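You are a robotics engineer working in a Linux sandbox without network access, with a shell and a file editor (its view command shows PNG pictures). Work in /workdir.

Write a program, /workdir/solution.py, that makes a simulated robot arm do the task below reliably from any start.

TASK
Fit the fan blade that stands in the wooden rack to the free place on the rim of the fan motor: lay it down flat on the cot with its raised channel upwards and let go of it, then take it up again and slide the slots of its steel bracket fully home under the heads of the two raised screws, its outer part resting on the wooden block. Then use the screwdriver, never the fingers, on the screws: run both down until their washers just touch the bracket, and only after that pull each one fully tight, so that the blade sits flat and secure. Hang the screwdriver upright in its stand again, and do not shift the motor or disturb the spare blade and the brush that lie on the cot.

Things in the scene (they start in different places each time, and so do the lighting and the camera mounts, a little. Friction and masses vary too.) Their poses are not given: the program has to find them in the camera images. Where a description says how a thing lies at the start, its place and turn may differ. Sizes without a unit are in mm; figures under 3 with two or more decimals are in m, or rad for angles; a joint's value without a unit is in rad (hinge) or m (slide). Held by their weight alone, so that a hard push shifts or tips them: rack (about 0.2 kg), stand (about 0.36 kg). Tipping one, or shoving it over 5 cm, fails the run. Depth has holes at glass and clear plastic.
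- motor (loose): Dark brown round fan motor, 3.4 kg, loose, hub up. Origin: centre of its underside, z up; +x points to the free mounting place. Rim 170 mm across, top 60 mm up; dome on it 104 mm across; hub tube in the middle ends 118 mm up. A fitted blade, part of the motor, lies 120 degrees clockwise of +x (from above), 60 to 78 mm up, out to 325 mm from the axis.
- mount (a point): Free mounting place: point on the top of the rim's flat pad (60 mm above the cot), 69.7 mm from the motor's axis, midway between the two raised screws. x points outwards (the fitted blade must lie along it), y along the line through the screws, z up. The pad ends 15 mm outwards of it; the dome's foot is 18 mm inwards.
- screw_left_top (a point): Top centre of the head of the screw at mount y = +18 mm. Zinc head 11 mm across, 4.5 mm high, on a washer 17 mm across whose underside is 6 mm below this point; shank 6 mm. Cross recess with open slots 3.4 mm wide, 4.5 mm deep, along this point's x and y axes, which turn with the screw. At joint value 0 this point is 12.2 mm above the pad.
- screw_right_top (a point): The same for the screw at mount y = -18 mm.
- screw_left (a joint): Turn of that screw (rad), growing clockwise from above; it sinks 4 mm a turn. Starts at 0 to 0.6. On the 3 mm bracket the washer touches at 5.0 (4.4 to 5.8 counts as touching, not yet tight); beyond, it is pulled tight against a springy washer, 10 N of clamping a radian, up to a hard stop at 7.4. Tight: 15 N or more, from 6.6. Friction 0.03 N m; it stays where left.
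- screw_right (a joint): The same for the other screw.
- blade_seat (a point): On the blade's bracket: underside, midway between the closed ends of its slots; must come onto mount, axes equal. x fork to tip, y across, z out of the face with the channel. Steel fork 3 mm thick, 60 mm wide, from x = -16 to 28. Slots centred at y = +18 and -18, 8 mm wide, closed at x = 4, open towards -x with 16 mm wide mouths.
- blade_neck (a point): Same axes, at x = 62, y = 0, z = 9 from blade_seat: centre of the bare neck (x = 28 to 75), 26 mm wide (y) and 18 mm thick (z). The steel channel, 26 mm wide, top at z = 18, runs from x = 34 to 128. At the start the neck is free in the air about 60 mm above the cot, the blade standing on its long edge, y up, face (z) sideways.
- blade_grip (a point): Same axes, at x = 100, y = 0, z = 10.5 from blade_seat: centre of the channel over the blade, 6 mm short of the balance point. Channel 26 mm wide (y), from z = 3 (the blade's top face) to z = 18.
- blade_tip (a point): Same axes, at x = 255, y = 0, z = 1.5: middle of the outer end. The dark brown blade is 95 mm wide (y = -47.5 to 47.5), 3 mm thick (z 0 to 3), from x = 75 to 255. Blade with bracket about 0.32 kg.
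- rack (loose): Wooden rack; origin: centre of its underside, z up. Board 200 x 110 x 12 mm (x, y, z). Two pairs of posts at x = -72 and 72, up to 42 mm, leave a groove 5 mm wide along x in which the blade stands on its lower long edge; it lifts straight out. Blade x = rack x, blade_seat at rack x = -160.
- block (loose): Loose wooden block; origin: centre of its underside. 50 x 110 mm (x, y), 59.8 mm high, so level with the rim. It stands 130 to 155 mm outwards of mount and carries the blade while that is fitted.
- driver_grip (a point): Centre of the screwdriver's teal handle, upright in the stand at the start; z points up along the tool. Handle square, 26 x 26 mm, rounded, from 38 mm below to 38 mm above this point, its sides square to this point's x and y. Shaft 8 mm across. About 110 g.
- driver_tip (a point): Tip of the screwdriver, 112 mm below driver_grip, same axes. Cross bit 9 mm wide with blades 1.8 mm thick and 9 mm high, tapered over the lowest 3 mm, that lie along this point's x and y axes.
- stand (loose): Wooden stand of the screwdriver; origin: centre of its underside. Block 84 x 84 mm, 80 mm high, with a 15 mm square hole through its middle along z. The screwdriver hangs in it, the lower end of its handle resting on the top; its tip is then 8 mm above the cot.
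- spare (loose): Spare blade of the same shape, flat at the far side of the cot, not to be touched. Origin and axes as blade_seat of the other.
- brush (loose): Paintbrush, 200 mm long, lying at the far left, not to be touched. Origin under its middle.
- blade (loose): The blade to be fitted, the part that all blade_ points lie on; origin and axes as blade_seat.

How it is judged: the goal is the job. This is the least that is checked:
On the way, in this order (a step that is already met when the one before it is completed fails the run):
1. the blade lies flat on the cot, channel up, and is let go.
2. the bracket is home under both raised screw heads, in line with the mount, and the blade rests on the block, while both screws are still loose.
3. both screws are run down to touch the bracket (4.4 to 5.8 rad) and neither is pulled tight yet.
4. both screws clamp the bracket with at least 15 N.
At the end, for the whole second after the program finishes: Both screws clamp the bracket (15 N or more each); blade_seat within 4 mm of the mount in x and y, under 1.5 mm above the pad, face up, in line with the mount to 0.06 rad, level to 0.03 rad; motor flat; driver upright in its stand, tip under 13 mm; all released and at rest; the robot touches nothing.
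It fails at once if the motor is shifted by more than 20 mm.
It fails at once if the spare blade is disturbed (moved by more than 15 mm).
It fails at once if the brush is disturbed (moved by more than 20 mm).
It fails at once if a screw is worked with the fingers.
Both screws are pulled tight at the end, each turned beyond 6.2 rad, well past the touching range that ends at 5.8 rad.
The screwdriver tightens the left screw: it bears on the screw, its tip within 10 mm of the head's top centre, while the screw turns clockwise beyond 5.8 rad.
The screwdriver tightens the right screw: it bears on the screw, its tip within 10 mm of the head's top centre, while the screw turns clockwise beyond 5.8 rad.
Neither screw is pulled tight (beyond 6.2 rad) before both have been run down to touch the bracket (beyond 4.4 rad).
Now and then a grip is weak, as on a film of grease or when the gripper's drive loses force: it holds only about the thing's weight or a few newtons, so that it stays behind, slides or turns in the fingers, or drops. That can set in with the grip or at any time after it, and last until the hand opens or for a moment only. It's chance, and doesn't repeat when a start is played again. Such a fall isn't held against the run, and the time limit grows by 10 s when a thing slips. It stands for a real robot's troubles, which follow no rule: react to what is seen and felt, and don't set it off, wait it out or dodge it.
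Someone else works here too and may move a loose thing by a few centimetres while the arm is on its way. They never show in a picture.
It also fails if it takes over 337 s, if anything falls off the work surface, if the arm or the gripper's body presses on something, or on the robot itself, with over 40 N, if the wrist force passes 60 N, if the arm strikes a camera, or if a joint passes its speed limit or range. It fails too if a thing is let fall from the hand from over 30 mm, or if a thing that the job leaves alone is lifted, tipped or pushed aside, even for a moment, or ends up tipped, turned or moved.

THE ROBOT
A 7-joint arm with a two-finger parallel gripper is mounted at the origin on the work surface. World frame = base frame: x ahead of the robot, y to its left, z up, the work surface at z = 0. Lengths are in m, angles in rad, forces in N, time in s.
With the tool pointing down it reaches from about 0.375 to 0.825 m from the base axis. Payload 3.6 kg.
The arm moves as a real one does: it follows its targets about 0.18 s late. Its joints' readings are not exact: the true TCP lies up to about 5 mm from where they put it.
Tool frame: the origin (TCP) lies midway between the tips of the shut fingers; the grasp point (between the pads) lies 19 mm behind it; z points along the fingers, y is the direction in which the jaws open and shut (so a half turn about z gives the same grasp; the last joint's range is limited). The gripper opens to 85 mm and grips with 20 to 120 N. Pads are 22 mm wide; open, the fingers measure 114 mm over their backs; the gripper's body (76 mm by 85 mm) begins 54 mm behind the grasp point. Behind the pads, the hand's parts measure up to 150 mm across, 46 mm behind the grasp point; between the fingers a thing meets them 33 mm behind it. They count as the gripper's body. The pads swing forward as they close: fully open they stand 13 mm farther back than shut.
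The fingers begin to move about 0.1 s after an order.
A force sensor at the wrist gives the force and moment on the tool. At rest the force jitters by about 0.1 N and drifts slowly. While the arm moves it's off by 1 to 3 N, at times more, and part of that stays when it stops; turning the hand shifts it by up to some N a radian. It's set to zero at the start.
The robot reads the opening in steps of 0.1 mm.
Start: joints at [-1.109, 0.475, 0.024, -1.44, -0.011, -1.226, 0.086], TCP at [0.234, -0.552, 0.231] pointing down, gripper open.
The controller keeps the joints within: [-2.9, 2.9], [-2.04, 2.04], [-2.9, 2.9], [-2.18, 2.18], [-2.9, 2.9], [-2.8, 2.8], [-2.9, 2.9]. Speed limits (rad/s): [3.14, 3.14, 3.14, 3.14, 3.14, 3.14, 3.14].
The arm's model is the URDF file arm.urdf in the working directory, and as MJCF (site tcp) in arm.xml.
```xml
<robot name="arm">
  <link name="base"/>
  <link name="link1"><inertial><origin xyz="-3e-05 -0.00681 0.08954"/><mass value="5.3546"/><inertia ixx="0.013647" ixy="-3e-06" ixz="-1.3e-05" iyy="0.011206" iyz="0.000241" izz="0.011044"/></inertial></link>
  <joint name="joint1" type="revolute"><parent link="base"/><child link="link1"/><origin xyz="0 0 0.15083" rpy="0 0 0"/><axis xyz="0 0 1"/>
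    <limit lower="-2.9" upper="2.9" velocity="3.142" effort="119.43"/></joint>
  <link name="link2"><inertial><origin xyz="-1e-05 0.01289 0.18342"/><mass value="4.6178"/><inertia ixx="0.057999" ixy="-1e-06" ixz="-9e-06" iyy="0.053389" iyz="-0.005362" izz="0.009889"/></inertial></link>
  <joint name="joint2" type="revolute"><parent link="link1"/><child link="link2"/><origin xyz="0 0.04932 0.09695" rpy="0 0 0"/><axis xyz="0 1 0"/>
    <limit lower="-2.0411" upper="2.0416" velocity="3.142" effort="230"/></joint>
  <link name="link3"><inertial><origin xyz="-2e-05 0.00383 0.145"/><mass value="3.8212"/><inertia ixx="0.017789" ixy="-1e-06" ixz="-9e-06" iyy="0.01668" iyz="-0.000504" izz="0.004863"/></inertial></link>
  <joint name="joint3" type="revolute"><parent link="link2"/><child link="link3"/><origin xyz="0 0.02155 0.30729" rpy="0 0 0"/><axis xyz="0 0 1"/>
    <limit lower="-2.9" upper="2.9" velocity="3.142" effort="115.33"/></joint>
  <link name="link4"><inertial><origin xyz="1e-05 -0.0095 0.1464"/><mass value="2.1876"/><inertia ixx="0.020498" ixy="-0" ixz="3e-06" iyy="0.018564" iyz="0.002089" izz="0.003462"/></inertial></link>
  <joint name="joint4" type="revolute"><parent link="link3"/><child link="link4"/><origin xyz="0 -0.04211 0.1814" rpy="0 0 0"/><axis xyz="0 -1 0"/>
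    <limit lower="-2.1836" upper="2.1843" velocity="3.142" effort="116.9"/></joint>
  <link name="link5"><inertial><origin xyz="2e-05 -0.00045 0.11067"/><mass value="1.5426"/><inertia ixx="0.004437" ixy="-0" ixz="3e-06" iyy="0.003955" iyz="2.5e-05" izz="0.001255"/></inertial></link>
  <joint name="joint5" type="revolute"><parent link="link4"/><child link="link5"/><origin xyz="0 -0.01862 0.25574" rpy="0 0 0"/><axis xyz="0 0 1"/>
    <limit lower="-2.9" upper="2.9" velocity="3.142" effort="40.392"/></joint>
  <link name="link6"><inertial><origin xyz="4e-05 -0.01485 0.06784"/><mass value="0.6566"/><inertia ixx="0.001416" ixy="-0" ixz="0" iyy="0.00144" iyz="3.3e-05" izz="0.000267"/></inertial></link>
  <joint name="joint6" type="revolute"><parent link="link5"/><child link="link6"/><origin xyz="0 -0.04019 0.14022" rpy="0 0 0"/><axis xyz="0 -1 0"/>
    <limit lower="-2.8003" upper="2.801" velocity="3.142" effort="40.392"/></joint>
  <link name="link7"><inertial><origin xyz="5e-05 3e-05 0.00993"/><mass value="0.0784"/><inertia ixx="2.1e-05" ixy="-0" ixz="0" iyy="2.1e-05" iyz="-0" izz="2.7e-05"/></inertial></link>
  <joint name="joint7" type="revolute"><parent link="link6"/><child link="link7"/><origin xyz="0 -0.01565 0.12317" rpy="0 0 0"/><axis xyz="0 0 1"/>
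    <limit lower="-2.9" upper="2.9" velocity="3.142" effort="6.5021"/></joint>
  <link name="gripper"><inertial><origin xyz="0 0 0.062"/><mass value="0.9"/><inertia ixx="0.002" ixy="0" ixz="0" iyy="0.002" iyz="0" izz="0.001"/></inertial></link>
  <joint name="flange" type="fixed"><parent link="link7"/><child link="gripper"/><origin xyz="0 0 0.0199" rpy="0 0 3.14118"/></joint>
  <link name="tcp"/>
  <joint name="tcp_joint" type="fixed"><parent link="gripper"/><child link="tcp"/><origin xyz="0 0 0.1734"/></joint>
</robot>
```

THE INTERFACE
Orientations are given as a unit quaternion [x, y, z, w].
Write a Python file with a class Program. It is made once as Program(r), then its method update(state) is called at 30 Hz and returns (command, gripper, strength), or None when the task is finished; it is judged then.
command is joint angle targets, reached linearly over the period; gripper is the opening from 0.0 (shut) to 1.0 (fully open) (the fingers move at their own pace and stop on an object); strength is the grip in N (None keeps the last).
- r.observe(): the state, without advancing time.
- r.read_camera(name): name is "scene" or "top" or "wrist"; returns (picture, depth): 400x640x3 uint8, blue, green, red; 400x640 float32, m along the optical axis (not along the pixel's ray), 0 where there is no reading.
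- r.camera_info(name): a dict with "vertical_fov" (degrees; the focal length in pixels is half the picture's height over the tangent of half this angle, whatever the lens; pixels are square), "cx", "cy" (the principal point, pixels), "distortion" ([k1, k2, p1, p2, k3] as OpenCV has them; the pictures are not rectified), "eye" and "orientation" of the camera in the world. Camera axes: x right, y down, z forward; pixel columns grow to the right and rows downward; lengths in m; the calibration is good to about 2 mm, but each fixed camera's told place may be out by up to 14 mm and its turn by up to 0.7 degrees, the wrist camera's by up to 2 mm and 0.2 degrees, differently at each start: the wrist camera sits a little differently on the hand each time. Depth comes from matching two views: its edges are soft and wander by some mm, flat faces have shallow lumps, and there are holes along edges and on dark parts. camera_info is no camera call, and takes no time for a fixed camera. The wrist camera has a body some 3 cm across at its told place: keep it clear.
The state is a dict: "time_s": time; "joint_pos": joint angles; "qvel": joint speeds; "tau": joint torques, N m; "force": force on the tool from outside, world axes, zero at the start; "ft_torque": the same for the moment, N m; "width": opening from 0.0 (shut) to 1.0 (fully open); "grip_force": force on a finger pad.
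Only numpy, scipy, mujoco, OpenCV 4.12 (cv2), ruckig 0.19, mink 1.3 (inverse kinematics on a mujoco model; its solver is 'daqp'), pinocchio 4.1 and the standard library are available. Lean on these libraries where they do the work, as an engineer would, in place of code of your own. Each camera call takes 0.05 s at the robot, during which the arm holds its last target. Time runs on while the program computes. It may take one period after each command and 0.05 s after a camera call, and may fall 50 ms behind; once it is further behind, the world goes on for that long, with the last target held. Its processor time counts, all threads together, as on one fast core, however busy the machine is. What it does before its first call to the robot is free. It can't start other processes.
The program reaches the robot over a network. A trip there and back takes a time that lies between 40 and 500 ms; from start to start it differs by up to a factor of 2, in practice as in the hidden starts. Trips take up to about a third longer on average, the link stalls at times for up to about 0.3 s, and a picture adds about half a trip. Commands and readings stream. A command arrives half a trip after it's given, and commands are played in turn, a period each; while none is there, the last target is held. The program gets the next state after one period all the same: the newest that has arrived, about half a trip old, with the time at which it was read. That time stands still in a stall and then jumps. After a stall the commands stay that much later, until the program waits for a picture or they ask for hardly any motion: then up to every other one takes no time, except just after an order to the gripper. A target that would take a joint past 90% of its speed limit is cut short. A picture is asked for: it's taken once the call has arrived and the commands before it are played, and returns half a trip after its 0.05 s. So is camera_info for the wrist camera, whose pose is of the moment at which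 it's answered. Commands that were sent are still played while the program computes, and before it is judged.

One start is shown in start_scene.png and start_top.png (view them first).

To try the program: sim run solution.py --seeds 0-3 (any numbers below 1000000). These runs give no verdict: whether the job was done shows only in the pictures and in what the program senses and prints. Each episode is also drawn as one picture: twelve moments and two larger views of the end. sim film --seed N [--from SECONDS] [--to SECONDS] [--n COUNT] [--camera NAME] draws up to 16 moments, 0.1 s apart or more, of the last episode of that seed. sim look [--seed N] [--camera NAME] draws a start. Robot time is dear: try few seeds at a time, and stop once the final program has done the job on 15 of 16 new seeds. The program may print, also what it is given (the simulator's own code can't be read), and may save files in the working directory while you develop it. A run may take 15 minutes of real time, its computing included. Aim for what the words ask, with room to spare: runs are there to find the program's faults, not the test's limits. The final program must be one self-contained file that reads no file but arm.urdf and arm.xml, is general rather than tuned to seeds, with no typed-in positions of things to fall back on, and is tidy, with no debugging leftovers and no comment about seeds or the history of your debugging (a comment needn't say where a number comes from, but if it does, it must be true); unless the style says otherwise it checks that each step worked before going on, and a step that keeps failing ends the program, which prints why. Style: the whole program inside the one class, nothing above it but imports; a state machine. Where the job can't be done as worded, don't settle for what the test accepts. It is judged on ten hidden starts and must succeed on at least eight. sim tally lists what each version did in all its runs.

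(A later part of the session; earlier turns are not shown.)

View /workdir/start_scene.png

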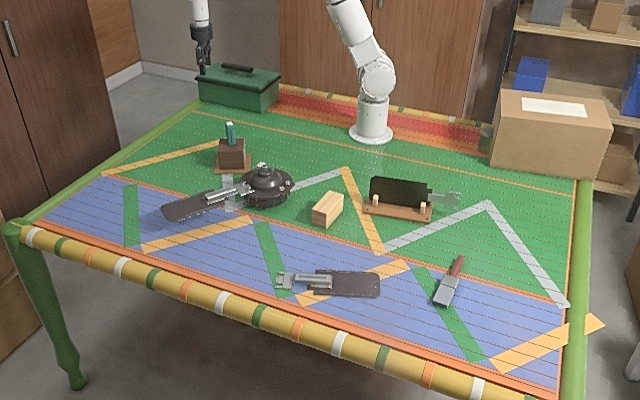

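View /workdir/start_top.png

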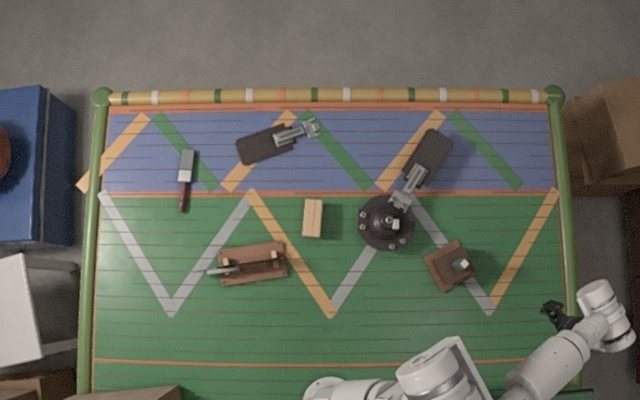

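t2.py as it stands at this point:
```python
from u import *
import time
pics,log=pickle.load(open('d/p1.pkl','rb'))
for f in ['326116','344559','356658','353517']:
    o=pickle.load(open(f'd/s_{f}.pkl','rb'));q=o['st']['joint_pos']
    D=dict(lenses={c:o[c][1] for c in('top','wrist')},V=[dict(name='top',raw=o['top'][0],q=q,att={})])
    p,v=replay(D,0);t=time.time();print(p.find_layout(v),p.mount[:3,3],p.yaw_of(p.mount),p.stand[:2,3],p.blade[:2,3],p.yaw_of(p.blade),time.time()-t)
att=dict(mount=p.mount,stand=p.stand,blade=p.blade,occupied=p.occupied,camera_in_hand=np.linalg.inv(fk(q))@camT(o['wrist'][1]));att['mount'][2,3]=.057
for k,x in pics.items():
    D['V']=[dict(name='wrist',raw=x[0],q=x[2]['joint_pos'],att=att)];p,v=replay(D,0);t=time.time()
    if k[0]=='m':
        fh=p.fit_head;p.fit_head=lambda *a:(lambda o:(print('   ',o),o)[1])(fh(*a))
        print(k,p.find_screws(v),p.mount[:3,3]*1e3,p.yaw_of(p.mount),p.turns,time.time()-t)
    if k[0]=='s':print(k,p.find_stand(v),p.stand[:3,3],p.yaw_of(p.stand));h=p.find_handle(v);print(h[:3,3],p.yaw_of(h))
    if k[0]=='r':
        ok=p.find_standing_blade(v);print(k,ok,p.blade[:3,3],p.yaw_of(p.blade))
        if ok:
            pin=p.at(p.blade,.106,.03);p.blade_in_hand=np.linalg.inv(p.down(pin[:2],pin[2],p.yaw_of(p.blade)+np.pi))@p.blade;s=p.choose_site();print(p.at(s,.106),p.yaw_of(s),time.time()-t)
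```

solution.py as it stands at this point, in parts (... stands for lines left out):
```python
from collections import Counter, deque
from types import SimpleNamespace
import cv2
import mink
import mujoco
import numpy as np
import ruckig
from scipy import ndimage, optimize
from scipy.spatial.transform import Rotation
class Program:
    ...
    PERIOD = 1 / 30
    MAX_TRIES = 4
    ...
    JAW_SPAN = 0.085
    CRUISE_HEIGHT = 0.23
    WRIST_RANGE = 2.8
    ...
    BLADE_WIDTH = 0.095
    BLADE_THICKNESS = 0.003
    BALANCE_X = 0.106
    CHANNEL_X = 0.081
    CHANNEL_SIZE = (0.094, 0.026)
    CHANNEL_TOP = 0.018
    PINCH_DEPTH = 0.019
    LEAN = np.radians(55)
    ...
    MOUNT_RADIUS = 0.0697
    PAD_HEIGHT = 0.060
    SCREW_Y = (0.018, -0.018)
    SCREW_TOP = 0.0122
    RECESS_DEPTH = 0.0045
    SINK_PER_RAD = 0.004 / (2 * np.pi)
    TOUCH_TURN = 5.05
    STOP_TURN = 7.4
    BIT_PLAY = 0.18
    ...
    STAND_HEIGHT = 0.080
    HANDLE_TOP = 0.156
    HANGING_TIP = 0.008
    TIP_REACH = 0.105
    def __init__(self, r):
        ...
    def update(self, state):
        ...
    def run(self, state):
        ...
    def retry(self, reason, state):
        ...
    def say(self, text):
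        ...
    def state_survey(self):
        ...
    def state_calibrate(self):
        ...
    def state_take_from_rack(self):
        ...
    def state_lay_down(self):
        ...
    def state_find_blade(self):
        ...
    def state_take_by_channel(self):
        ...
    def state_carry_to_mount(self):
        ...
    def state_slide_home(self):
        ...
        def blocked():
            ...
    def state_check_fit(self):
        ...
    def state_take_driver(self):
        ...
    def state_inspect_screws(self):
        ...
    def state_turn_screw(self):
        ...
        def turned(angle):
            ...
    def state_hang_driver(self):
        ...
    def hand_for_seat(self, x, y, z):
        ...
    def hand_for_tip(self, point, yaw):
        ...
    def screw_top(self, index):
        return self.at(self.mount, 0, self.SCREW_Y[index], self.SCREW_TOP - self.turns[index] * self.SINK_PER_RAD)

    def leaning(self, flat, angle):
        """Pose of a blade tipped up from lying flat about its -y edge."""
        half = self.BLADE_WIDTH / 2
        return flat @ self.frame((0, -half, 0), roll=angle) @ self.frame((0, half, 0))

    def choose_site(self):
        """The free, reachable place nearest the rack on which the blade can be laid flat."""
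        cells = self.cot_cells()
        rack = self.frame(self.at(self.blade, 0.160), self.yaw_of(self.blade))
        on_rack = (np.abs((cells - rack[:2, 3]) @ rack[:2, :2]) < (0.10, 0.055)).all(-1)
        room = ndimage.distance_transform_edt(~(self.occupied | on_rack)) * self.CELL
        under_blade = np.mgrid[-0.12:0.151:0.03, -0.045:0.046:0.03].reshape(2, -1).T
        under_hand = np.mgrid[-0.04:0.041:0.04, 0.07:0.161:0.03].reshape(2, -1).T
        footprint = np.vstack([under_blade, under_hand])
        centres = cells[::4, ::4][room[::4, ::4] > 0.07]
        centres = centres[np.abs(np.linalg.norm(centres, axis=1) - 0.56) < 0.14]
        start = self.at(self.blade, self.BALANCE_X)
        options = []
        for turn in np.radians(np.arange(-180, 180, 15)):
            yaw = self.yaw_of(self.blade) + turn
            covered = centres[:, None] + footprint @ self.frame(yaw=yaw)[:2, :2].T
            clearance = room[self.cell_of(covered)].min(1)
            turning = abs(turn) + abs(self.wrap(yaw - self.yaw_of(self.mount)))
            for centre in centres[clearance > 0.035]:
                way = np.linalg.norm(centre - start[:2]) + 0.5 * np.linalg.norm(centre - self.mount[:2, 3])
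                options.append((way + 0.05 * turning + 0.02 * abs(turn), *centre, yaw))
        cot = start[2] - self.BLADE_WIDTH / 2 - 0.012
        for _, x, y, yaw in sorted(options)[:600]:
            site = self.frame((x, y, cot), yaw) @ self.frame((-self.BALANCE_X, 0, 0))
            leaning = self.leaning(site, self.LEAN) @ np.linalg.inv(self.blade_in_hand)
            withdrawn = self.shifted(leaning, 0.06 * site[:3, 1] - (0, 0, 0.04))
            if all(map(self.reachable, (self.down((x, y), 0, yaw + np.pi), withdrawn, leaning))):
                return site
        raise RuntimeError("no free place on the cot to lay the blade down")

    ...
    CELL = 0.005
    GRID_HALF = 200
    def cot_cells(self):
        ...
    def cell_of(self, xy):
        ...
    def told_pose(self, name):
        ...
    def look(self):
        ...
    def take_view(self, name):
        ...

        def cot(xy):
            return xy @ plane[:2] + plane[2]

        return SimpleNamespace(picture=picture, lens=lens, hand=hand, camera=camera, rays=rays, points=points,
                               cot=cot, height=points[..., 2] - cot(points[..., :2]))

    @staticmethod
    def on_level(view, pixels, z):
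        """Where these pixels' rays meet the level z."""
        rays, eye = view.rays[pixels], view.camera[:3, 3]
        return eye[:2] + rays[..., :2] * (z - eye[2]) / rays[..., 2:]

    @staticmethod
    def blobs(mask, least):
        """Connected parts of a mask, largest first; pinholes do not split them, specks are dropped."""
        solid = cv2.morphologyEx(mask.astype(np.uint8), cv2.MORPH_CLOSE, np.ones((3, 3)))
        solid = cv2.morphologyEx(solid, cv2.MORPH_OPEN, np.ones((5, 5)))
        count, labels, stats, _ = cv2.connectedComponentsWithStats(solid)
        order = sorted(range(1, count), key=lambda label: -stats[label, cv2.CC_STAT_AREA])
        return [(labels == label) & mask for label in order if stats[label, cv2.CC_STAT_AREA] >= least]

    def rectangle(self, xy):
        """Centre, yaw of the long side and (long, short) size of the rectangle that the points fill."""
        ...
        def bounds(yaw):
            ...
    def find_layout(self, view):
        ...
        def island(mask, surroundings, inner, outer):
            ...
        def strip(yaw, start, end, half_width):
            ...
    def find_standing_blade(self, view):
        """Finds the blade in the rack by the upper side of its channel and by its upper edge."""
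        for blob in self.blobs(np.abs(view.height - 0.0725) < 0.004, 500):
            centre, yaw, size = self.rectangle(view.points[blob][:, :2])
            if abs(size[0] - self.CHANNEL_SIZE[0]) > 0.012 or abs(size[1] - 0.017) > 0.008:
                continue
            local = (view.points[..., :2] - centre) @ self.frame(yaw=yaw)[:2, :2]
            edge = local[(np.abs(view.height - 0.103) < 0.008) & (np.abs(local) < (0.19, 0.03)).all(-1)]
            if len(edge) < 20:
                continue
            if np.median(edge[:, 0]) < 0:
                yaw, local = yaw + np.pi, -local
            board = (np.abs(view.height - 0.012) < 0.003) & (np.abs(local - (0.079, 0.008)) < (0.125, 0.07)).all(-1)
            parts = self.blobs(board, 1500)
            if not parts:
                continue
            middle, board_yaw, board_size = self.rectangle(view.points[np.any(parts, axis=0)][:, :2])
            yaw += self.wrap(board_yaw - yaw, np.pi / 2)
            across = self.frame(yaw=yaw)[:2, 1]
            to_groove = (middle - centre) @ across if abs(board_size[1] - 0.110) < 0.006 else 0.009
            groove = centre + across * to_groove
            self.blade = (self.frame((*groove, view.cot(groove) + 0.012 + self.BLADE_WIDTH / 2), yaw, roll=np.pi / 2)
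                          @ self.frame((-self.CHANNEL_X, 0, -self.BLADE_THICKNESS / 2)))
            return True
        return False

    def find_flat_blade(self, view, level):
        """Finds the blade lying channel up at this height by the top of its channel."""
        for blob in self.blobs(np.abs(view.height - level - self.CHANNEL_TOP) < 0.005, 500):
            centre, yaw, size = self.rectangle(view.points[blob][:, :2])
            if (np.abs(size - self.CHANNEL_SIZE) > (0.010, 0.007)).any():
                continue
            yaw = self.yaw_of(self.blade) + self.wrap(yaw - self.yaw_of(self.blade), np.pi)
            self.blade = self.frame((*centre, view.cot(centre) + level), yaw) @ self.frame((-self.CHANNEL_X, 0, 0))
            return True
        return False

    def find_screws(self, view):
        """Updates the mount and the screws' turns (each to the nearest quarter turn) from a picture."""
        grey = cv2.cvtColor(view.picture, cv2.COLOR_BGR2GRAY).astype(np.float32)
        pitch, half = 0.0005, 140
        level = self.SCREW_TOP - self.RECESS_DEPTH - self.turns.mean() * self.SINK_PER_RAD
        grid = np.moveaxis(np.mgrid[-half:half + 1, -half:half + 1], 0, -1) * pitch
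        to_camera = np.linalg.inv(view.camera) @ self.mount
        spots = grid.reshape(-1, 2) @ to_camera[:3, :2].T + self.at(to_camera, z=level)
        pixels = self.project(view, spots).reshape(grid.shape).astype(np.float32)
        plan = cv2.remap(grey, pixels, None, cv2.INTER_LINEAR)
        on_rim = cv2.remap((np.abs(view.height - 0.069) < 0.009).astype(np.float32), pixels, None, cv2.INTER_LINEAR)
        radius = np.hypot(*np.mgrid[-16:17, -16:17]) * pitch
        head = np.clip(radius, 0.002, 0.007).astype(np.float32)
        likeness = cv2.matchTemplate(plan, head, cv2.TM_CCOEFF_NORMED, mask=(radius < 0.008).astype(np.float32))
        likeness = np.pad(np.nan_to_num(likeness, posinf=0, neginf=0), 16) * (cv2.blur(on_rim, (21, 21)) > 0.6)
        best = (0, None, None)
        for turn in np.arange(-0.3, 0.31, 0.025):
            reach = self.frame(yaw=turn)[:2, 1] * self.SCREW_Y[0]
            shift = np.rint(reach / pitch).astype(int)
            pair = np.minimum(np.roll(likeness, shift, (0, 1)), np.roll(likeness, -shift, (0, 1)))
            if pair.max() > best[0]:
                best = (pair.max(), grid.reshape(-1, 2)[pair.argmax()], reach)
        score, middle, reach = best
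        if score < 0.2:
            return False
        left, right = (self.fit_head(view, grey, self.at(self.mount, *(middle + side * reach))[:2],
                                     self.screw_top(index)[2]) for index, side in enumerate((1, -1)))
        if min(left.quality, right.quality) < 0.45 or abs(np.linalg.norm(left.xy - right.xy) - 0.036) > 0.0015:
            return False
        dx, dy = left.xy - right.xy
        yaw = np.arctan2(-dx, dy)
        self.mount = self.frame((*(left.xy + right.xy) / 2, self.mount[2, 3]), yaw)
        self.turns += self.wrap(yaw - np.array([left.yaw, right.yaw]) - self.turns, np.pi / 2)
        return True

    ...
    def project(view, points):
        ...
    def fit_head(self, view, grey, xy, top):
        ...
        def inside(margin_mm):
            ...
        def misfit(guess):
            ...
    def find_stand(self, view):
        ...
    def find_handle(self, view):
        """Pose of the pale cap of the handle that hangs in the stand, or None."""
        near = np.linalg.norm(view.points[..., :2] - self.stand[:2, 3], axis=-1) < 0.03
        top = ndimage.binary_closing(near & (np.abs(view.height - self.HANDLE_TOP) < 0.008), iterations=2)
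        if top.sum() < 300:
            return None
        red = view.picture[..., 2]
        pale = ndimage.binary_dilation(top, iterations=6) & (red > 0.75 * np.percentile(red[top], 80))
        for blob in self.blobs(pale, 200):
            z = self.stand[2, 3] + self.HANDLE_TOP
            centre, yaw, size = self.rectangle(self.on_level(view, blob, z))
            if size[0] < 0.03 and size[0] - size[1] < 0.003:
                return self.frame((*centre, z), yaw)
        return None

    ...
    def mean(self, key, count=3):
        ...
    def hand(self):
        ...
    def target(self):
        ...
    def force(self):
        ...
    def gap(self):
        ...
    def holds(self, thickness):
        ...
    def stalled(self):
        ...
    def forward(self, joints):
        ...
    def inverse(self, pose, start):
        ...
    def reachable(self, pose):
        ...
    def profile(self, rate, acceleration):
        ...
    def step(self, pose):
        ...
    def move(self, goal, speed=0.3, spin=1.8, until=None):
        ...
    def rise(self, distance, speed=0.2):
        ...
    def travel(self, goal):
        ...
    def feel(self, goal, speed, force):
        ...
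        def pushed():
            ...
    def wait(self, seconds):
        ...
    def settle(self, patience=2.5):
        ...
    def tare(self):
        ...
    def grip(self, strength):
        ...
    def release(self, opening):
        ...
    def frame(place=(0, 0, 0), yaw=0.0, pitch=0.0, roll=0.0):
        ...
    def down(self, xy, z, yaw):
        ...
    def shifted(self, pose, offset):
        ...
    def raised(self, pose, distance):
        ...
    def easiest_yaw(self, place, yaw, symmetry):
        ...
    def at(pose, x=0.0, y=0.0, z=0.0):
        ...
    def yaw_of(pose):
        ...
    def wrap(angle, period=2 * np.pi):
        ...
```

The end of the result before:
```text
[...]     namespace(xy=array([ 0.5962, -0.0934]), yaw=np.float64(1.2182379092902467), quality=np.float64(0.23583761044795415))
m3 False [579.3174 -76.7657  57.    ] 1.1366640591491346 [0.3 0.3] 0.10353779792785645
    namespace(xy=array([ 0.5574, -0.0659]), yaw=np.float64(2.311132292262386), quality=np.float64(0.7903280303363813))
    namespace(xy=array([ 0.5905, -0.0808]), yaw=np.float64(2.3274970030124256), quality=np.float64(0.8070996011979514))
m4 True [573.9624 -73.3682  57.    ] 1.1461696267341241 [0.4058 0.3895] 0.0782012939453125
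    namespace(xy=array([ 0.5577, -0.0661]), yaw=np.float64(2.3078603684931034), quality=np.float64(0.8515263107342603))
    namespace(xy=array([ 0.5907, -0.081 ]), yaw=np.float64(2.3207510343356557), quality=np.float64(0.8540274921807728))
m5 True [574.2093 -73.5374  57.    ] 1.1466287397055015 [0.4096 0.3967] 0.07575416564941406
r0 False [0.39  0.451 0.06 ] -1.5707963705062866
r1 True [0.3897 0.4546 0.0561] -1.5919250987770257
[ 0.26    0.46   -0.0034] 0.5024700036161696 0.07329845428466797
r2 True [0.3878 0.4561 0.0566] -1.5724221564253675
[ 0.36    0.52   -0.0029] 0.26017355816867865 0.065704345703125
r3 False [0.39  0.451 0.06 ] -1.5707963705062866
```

```bash
cd /workdir; cat > ed.py <<'E'
import re
def rep(a,b,f='solution.py'):
    s=open(f).read();assert s.count(a)==1,(s.count(a),a);open(f,'w').write(s.replace(a,b))
def setdef(name,new,f='solution.py'):
    s=open(f).read();m=re.search(r'(    @staticmethod\n)?    def %s\(.*?\n(?=\n    (def |@|# ---)|\Z)'%name,s,re.S);assert m,name
    new=new.strip('\n')
    open(f,'w').write(s[:m.start()]+new+'\n'+s[m.end():] if new else s[:m.start()]+s[m.end()+1:])
E
python3 - <<'E'
from ed import *
setdef('rectangle','''
    def rectangle(self, mask, xy):
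        """Centre, yaw of the long side and (long, short) size of the rectangle that fits a mask's outline."""
        rim = mask & ~ndimage.binary_erosion(ndimage.binary_fill_holes(mask))
        outline = xy[rim][:, :2] * 1000
        centre, size, degrees = cv2.minAreaRect(outline.astype(np.float32))

        def outside(box):
            return (np.abs((outline - box[:2]) @ self.frame(yaw=box[2])[:2, :2]) - box[3:] / 2).max(1)

        box = optimize.least_squares(outside, (*centre, np.radians(degrees), *size), loss="cauchy", x_scale="jac",
                                     ftol=1e-4).x
        centre, yaw, size = box[:2] / 1000, box[2], box[3:] / 1000
        return (centre, yaw, size) if size[0] >= size[1] else (centre, yaw + np.pi / 2, size[::-1])
''')
s=open('solution.py').read()
s=s.replace("self.rectangle(view.points[blob][:, :2])","self.rectangle(blob, view.points)").replace("self.rectangle(view.points[np.any(parts, axis=0)][:, :2])","self.rectangle(np.any(parts, axis=0), view.points)").replace("self.rectangle(self.on_level(view, blob, z))","self.rectangle(blob, self.on_level(view, ..., z))")
open('solution.py','w').write(s)
rep('''        radius = np.hypot(*np.mgrid[-16:17, -16:17]) * pitch
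        head = np.clip(radius, 0.002, 0.007).astype(np.float32)
        likeness = cv2.matchTemplate(plan, head, cv2.TM_CCOEFF_NORMED, mask=(radius < 0.008).astype(np.float32))
        likeness = np.pad(np.nan_to_num(likeness, posinf=0, neginf=0), 16) * (cv2.blur(on_rim, (21, 21)) > 0.6)
''','''        patch = grid[half - 16:half + 17, half - 16:half + 17]
        washer = (np.linalg.norm(patch, axis=-1) < 0.008).astype(np.float32)
        eye = np.linalg.inv(to_camera)[:3, 3]
        layers = np.array([patch + eye[:2] / eye[2] * z for z in np.linspace(self.RECESS_DEPTH, 0, 5)]) * 1000
        heads = [(self.draw_head(layers, yaw) @ (1, 0.35, 0.85)).astype(np.float32) for yaw in np.arange(8) * np.pi / 16]
        likeness = np.max([cv2.matchTemplate(plan, head, cv2.TM_CCOEFF_NORMED, mask=washer) for head in heads], axis=0)
        likeness = np.pad(np.nan_to_num(likeness, posinf=0, neginf=0), 16) * (cv2.blur(on_rim, (21, 21)) > 0.6)
''')
setdef('fit_head','''
    def draw_head(self, layers, yaw):
        """How much of each ray meets a lug's top, a lug's side and the washer; the rest is dark recess.

        layers: where the rays cross levels from the head's top down to the washer, mm from its axis.
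        """
        def inside(margin):
            return 0.5 + 0.5 * np.tanh(margin / 0.4)

        local = layers @ self.frame(yaw=yaw)[:2, :2]
        lugs = inside(1.7 - np.abs(np.abs(local) - 3.4)).prod(-1)
        hidden = lugs.max(0)
        washer = inside(np.linalg.norm(local[-1], axis=-1) - 5.6)
        return np.stack([lugs[0], hidden - lugs[0], (1 - hidden) * washer], -1)

    def fit_head(self, view, grey, xy, top):
        """Fits the drawing of a screw head to the picture, whatever the light."""
        patch = np.linalg.norm(self.on_level(view, ..., top - self.RECESS_DEPTH) - xy, axis=-1) < 0.0078
        levels = top - np.linspace(0, self.RECESS_DEPTH, 5)
        layers = np.array([self.on_level(view, patch, z) - xy for z in levels]) * 1000
        shades = grey[patch]

        def misfit(guess):
            parts = np.c_[self.draw_head(layers - guess[:2], guess[2]), np.ones(len(shades))]
            return parts @ optimize.nnls(parts, shades)[0] - shades

        start = min((np.array([0, 0, yaw]) for yaw in np.arange(1, 1 + np.pi / 2, 0.15)),
                    key=lambda guess: np.sum(misfit(guess) ** 2))
        fit = optimize.least_squares(misfit, start, x_scale=(1, 1, 0.2), ftol=1e-4, max_nfev=20)
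        return SimpleNamespace(xy=xy + fit.x[:2] / 1000, yaw=fit.x[2], quality=1 - fit.fun.var() / shades.var())
''')
rep('''    def choose_site(self):''','''    @staticmethod
    def pad_setback(gap):
        """How far the pads have swung back at this opening."""
        return 0.013 * (max(gap - 0.02, 0) / 0.065) ** 1.8

    def choose_site(self):''')
E
cat >> t2.py <<'E'
I=[]
for k in ('st1','st2'):
    x=pics[k];D['V']=[dict(name='wrist',raw=x[0],q=x[2]['joint_pos'],att=att)];p,v=replay(D,0);p.find_stand(v);h=p.find_handle(v)
    print(np.nanpercentile(v.height[np.linalg.norm(v.points[...,:2]-h[:2,3],axis=-1)<.006],[10,50,90]))
    for T,z,w in((p.stand,.0767,.042),(h,.1527,.01),(h,.0767,.013)):
        o=ortho(x[0][0],x[1],T[:2,3],z,.06,.0002);c=np.array([[1,1],[1,-1],[-1,-1],[-1,1]])*w@T[:2,:2].T;cv2.polylines(o,[np.int32(c*[1,-1]/.0002+300)],1,(0,0,255));I.append(o)
sheet(I)
E
python3 t2.py | grep -v namesp
```

View /workdir/m.png

```text
True [0.5706 0.0195 0.06  ] 1.4899958890759635 [ 0.465 -0.345] [0.4248 0.3309] -1.6295372247695923 0.1127924919128418
True [ 0.5797 -0.0748  0.06  ] 1.2084725158046574 [ 0.51  -0.315] [0.4308 0.3908] -1.6421040296554565 0.09559988975524902
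True [ 0.5137 -0.1158  0.06  ] 1.4454460383909482 [ 0.475 -0.395] [0.3988 0.3358] -1.494024395942688 0.09580540657043457
True [ 0.5793 -0.0768  0.06  ] 1.1366640591491346 [ 0.465 -0.355] [0.39  0.451] -1.5707963705062866 0.09707951545715332
st1 True [ 0.4644 -0.3537 -0.0037] 3.0360932959598808
[ 0.4632 -0.354   0.1523] 0.001294242645412864
st2 True [ 0.4647 -0.3537 -0.0033] 3.0268554421428693
[ 0.4626 -0.3544  0.1527] 0.022877613994391137
m0 True [574.1022 -77.6834  57.    ] 1.1482234060369354 [0.4109 0.3909] 0.20743894577026367
m1 True [574.1966 -77.77    57.    ] 1.1477497106024663 [0.4151 0.3953] 0.22689270973205566
m2 True [574.3047 -77.7924  57.    ] 1.1481992319018737 [0.412  0.3919] 0.21371126174926758
m3 True [572.0093 -75.6277  57.    ] 1.1468853983109355 [0.4044 0.389 ] 0.20487308502197266
m4 True [573.9663 -73.3527  57.    ] 1.1457215881534015 [0.4068 0.3901] 0.1978607177734375
m5 True [574.2055 -73.5292  57.    ] 1.1468513140380727 [0.4096 0.394 ] 0.19496941566467285
r0 False [0.39  0.451 0.06 ] -1.5707963705062866
r1 True [0.3903 0.4543 0.0561] -1.5942991680364778
[ 0.26    0.46   -0.0034] 0.5000959343567175 0.08102703094482422
r2 True [0.3904 0.4552 0.0566] -1.5914689788848906
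[ 0.26    0.46   -0.0029] 0.5029261235083047 0.08278203010559082
r3 False [0.39  0.451 0.06 ] -1.5707963705062866
[0.1608 0.1616 0.1624]
[0.1609 0.1616 0.1624]
```

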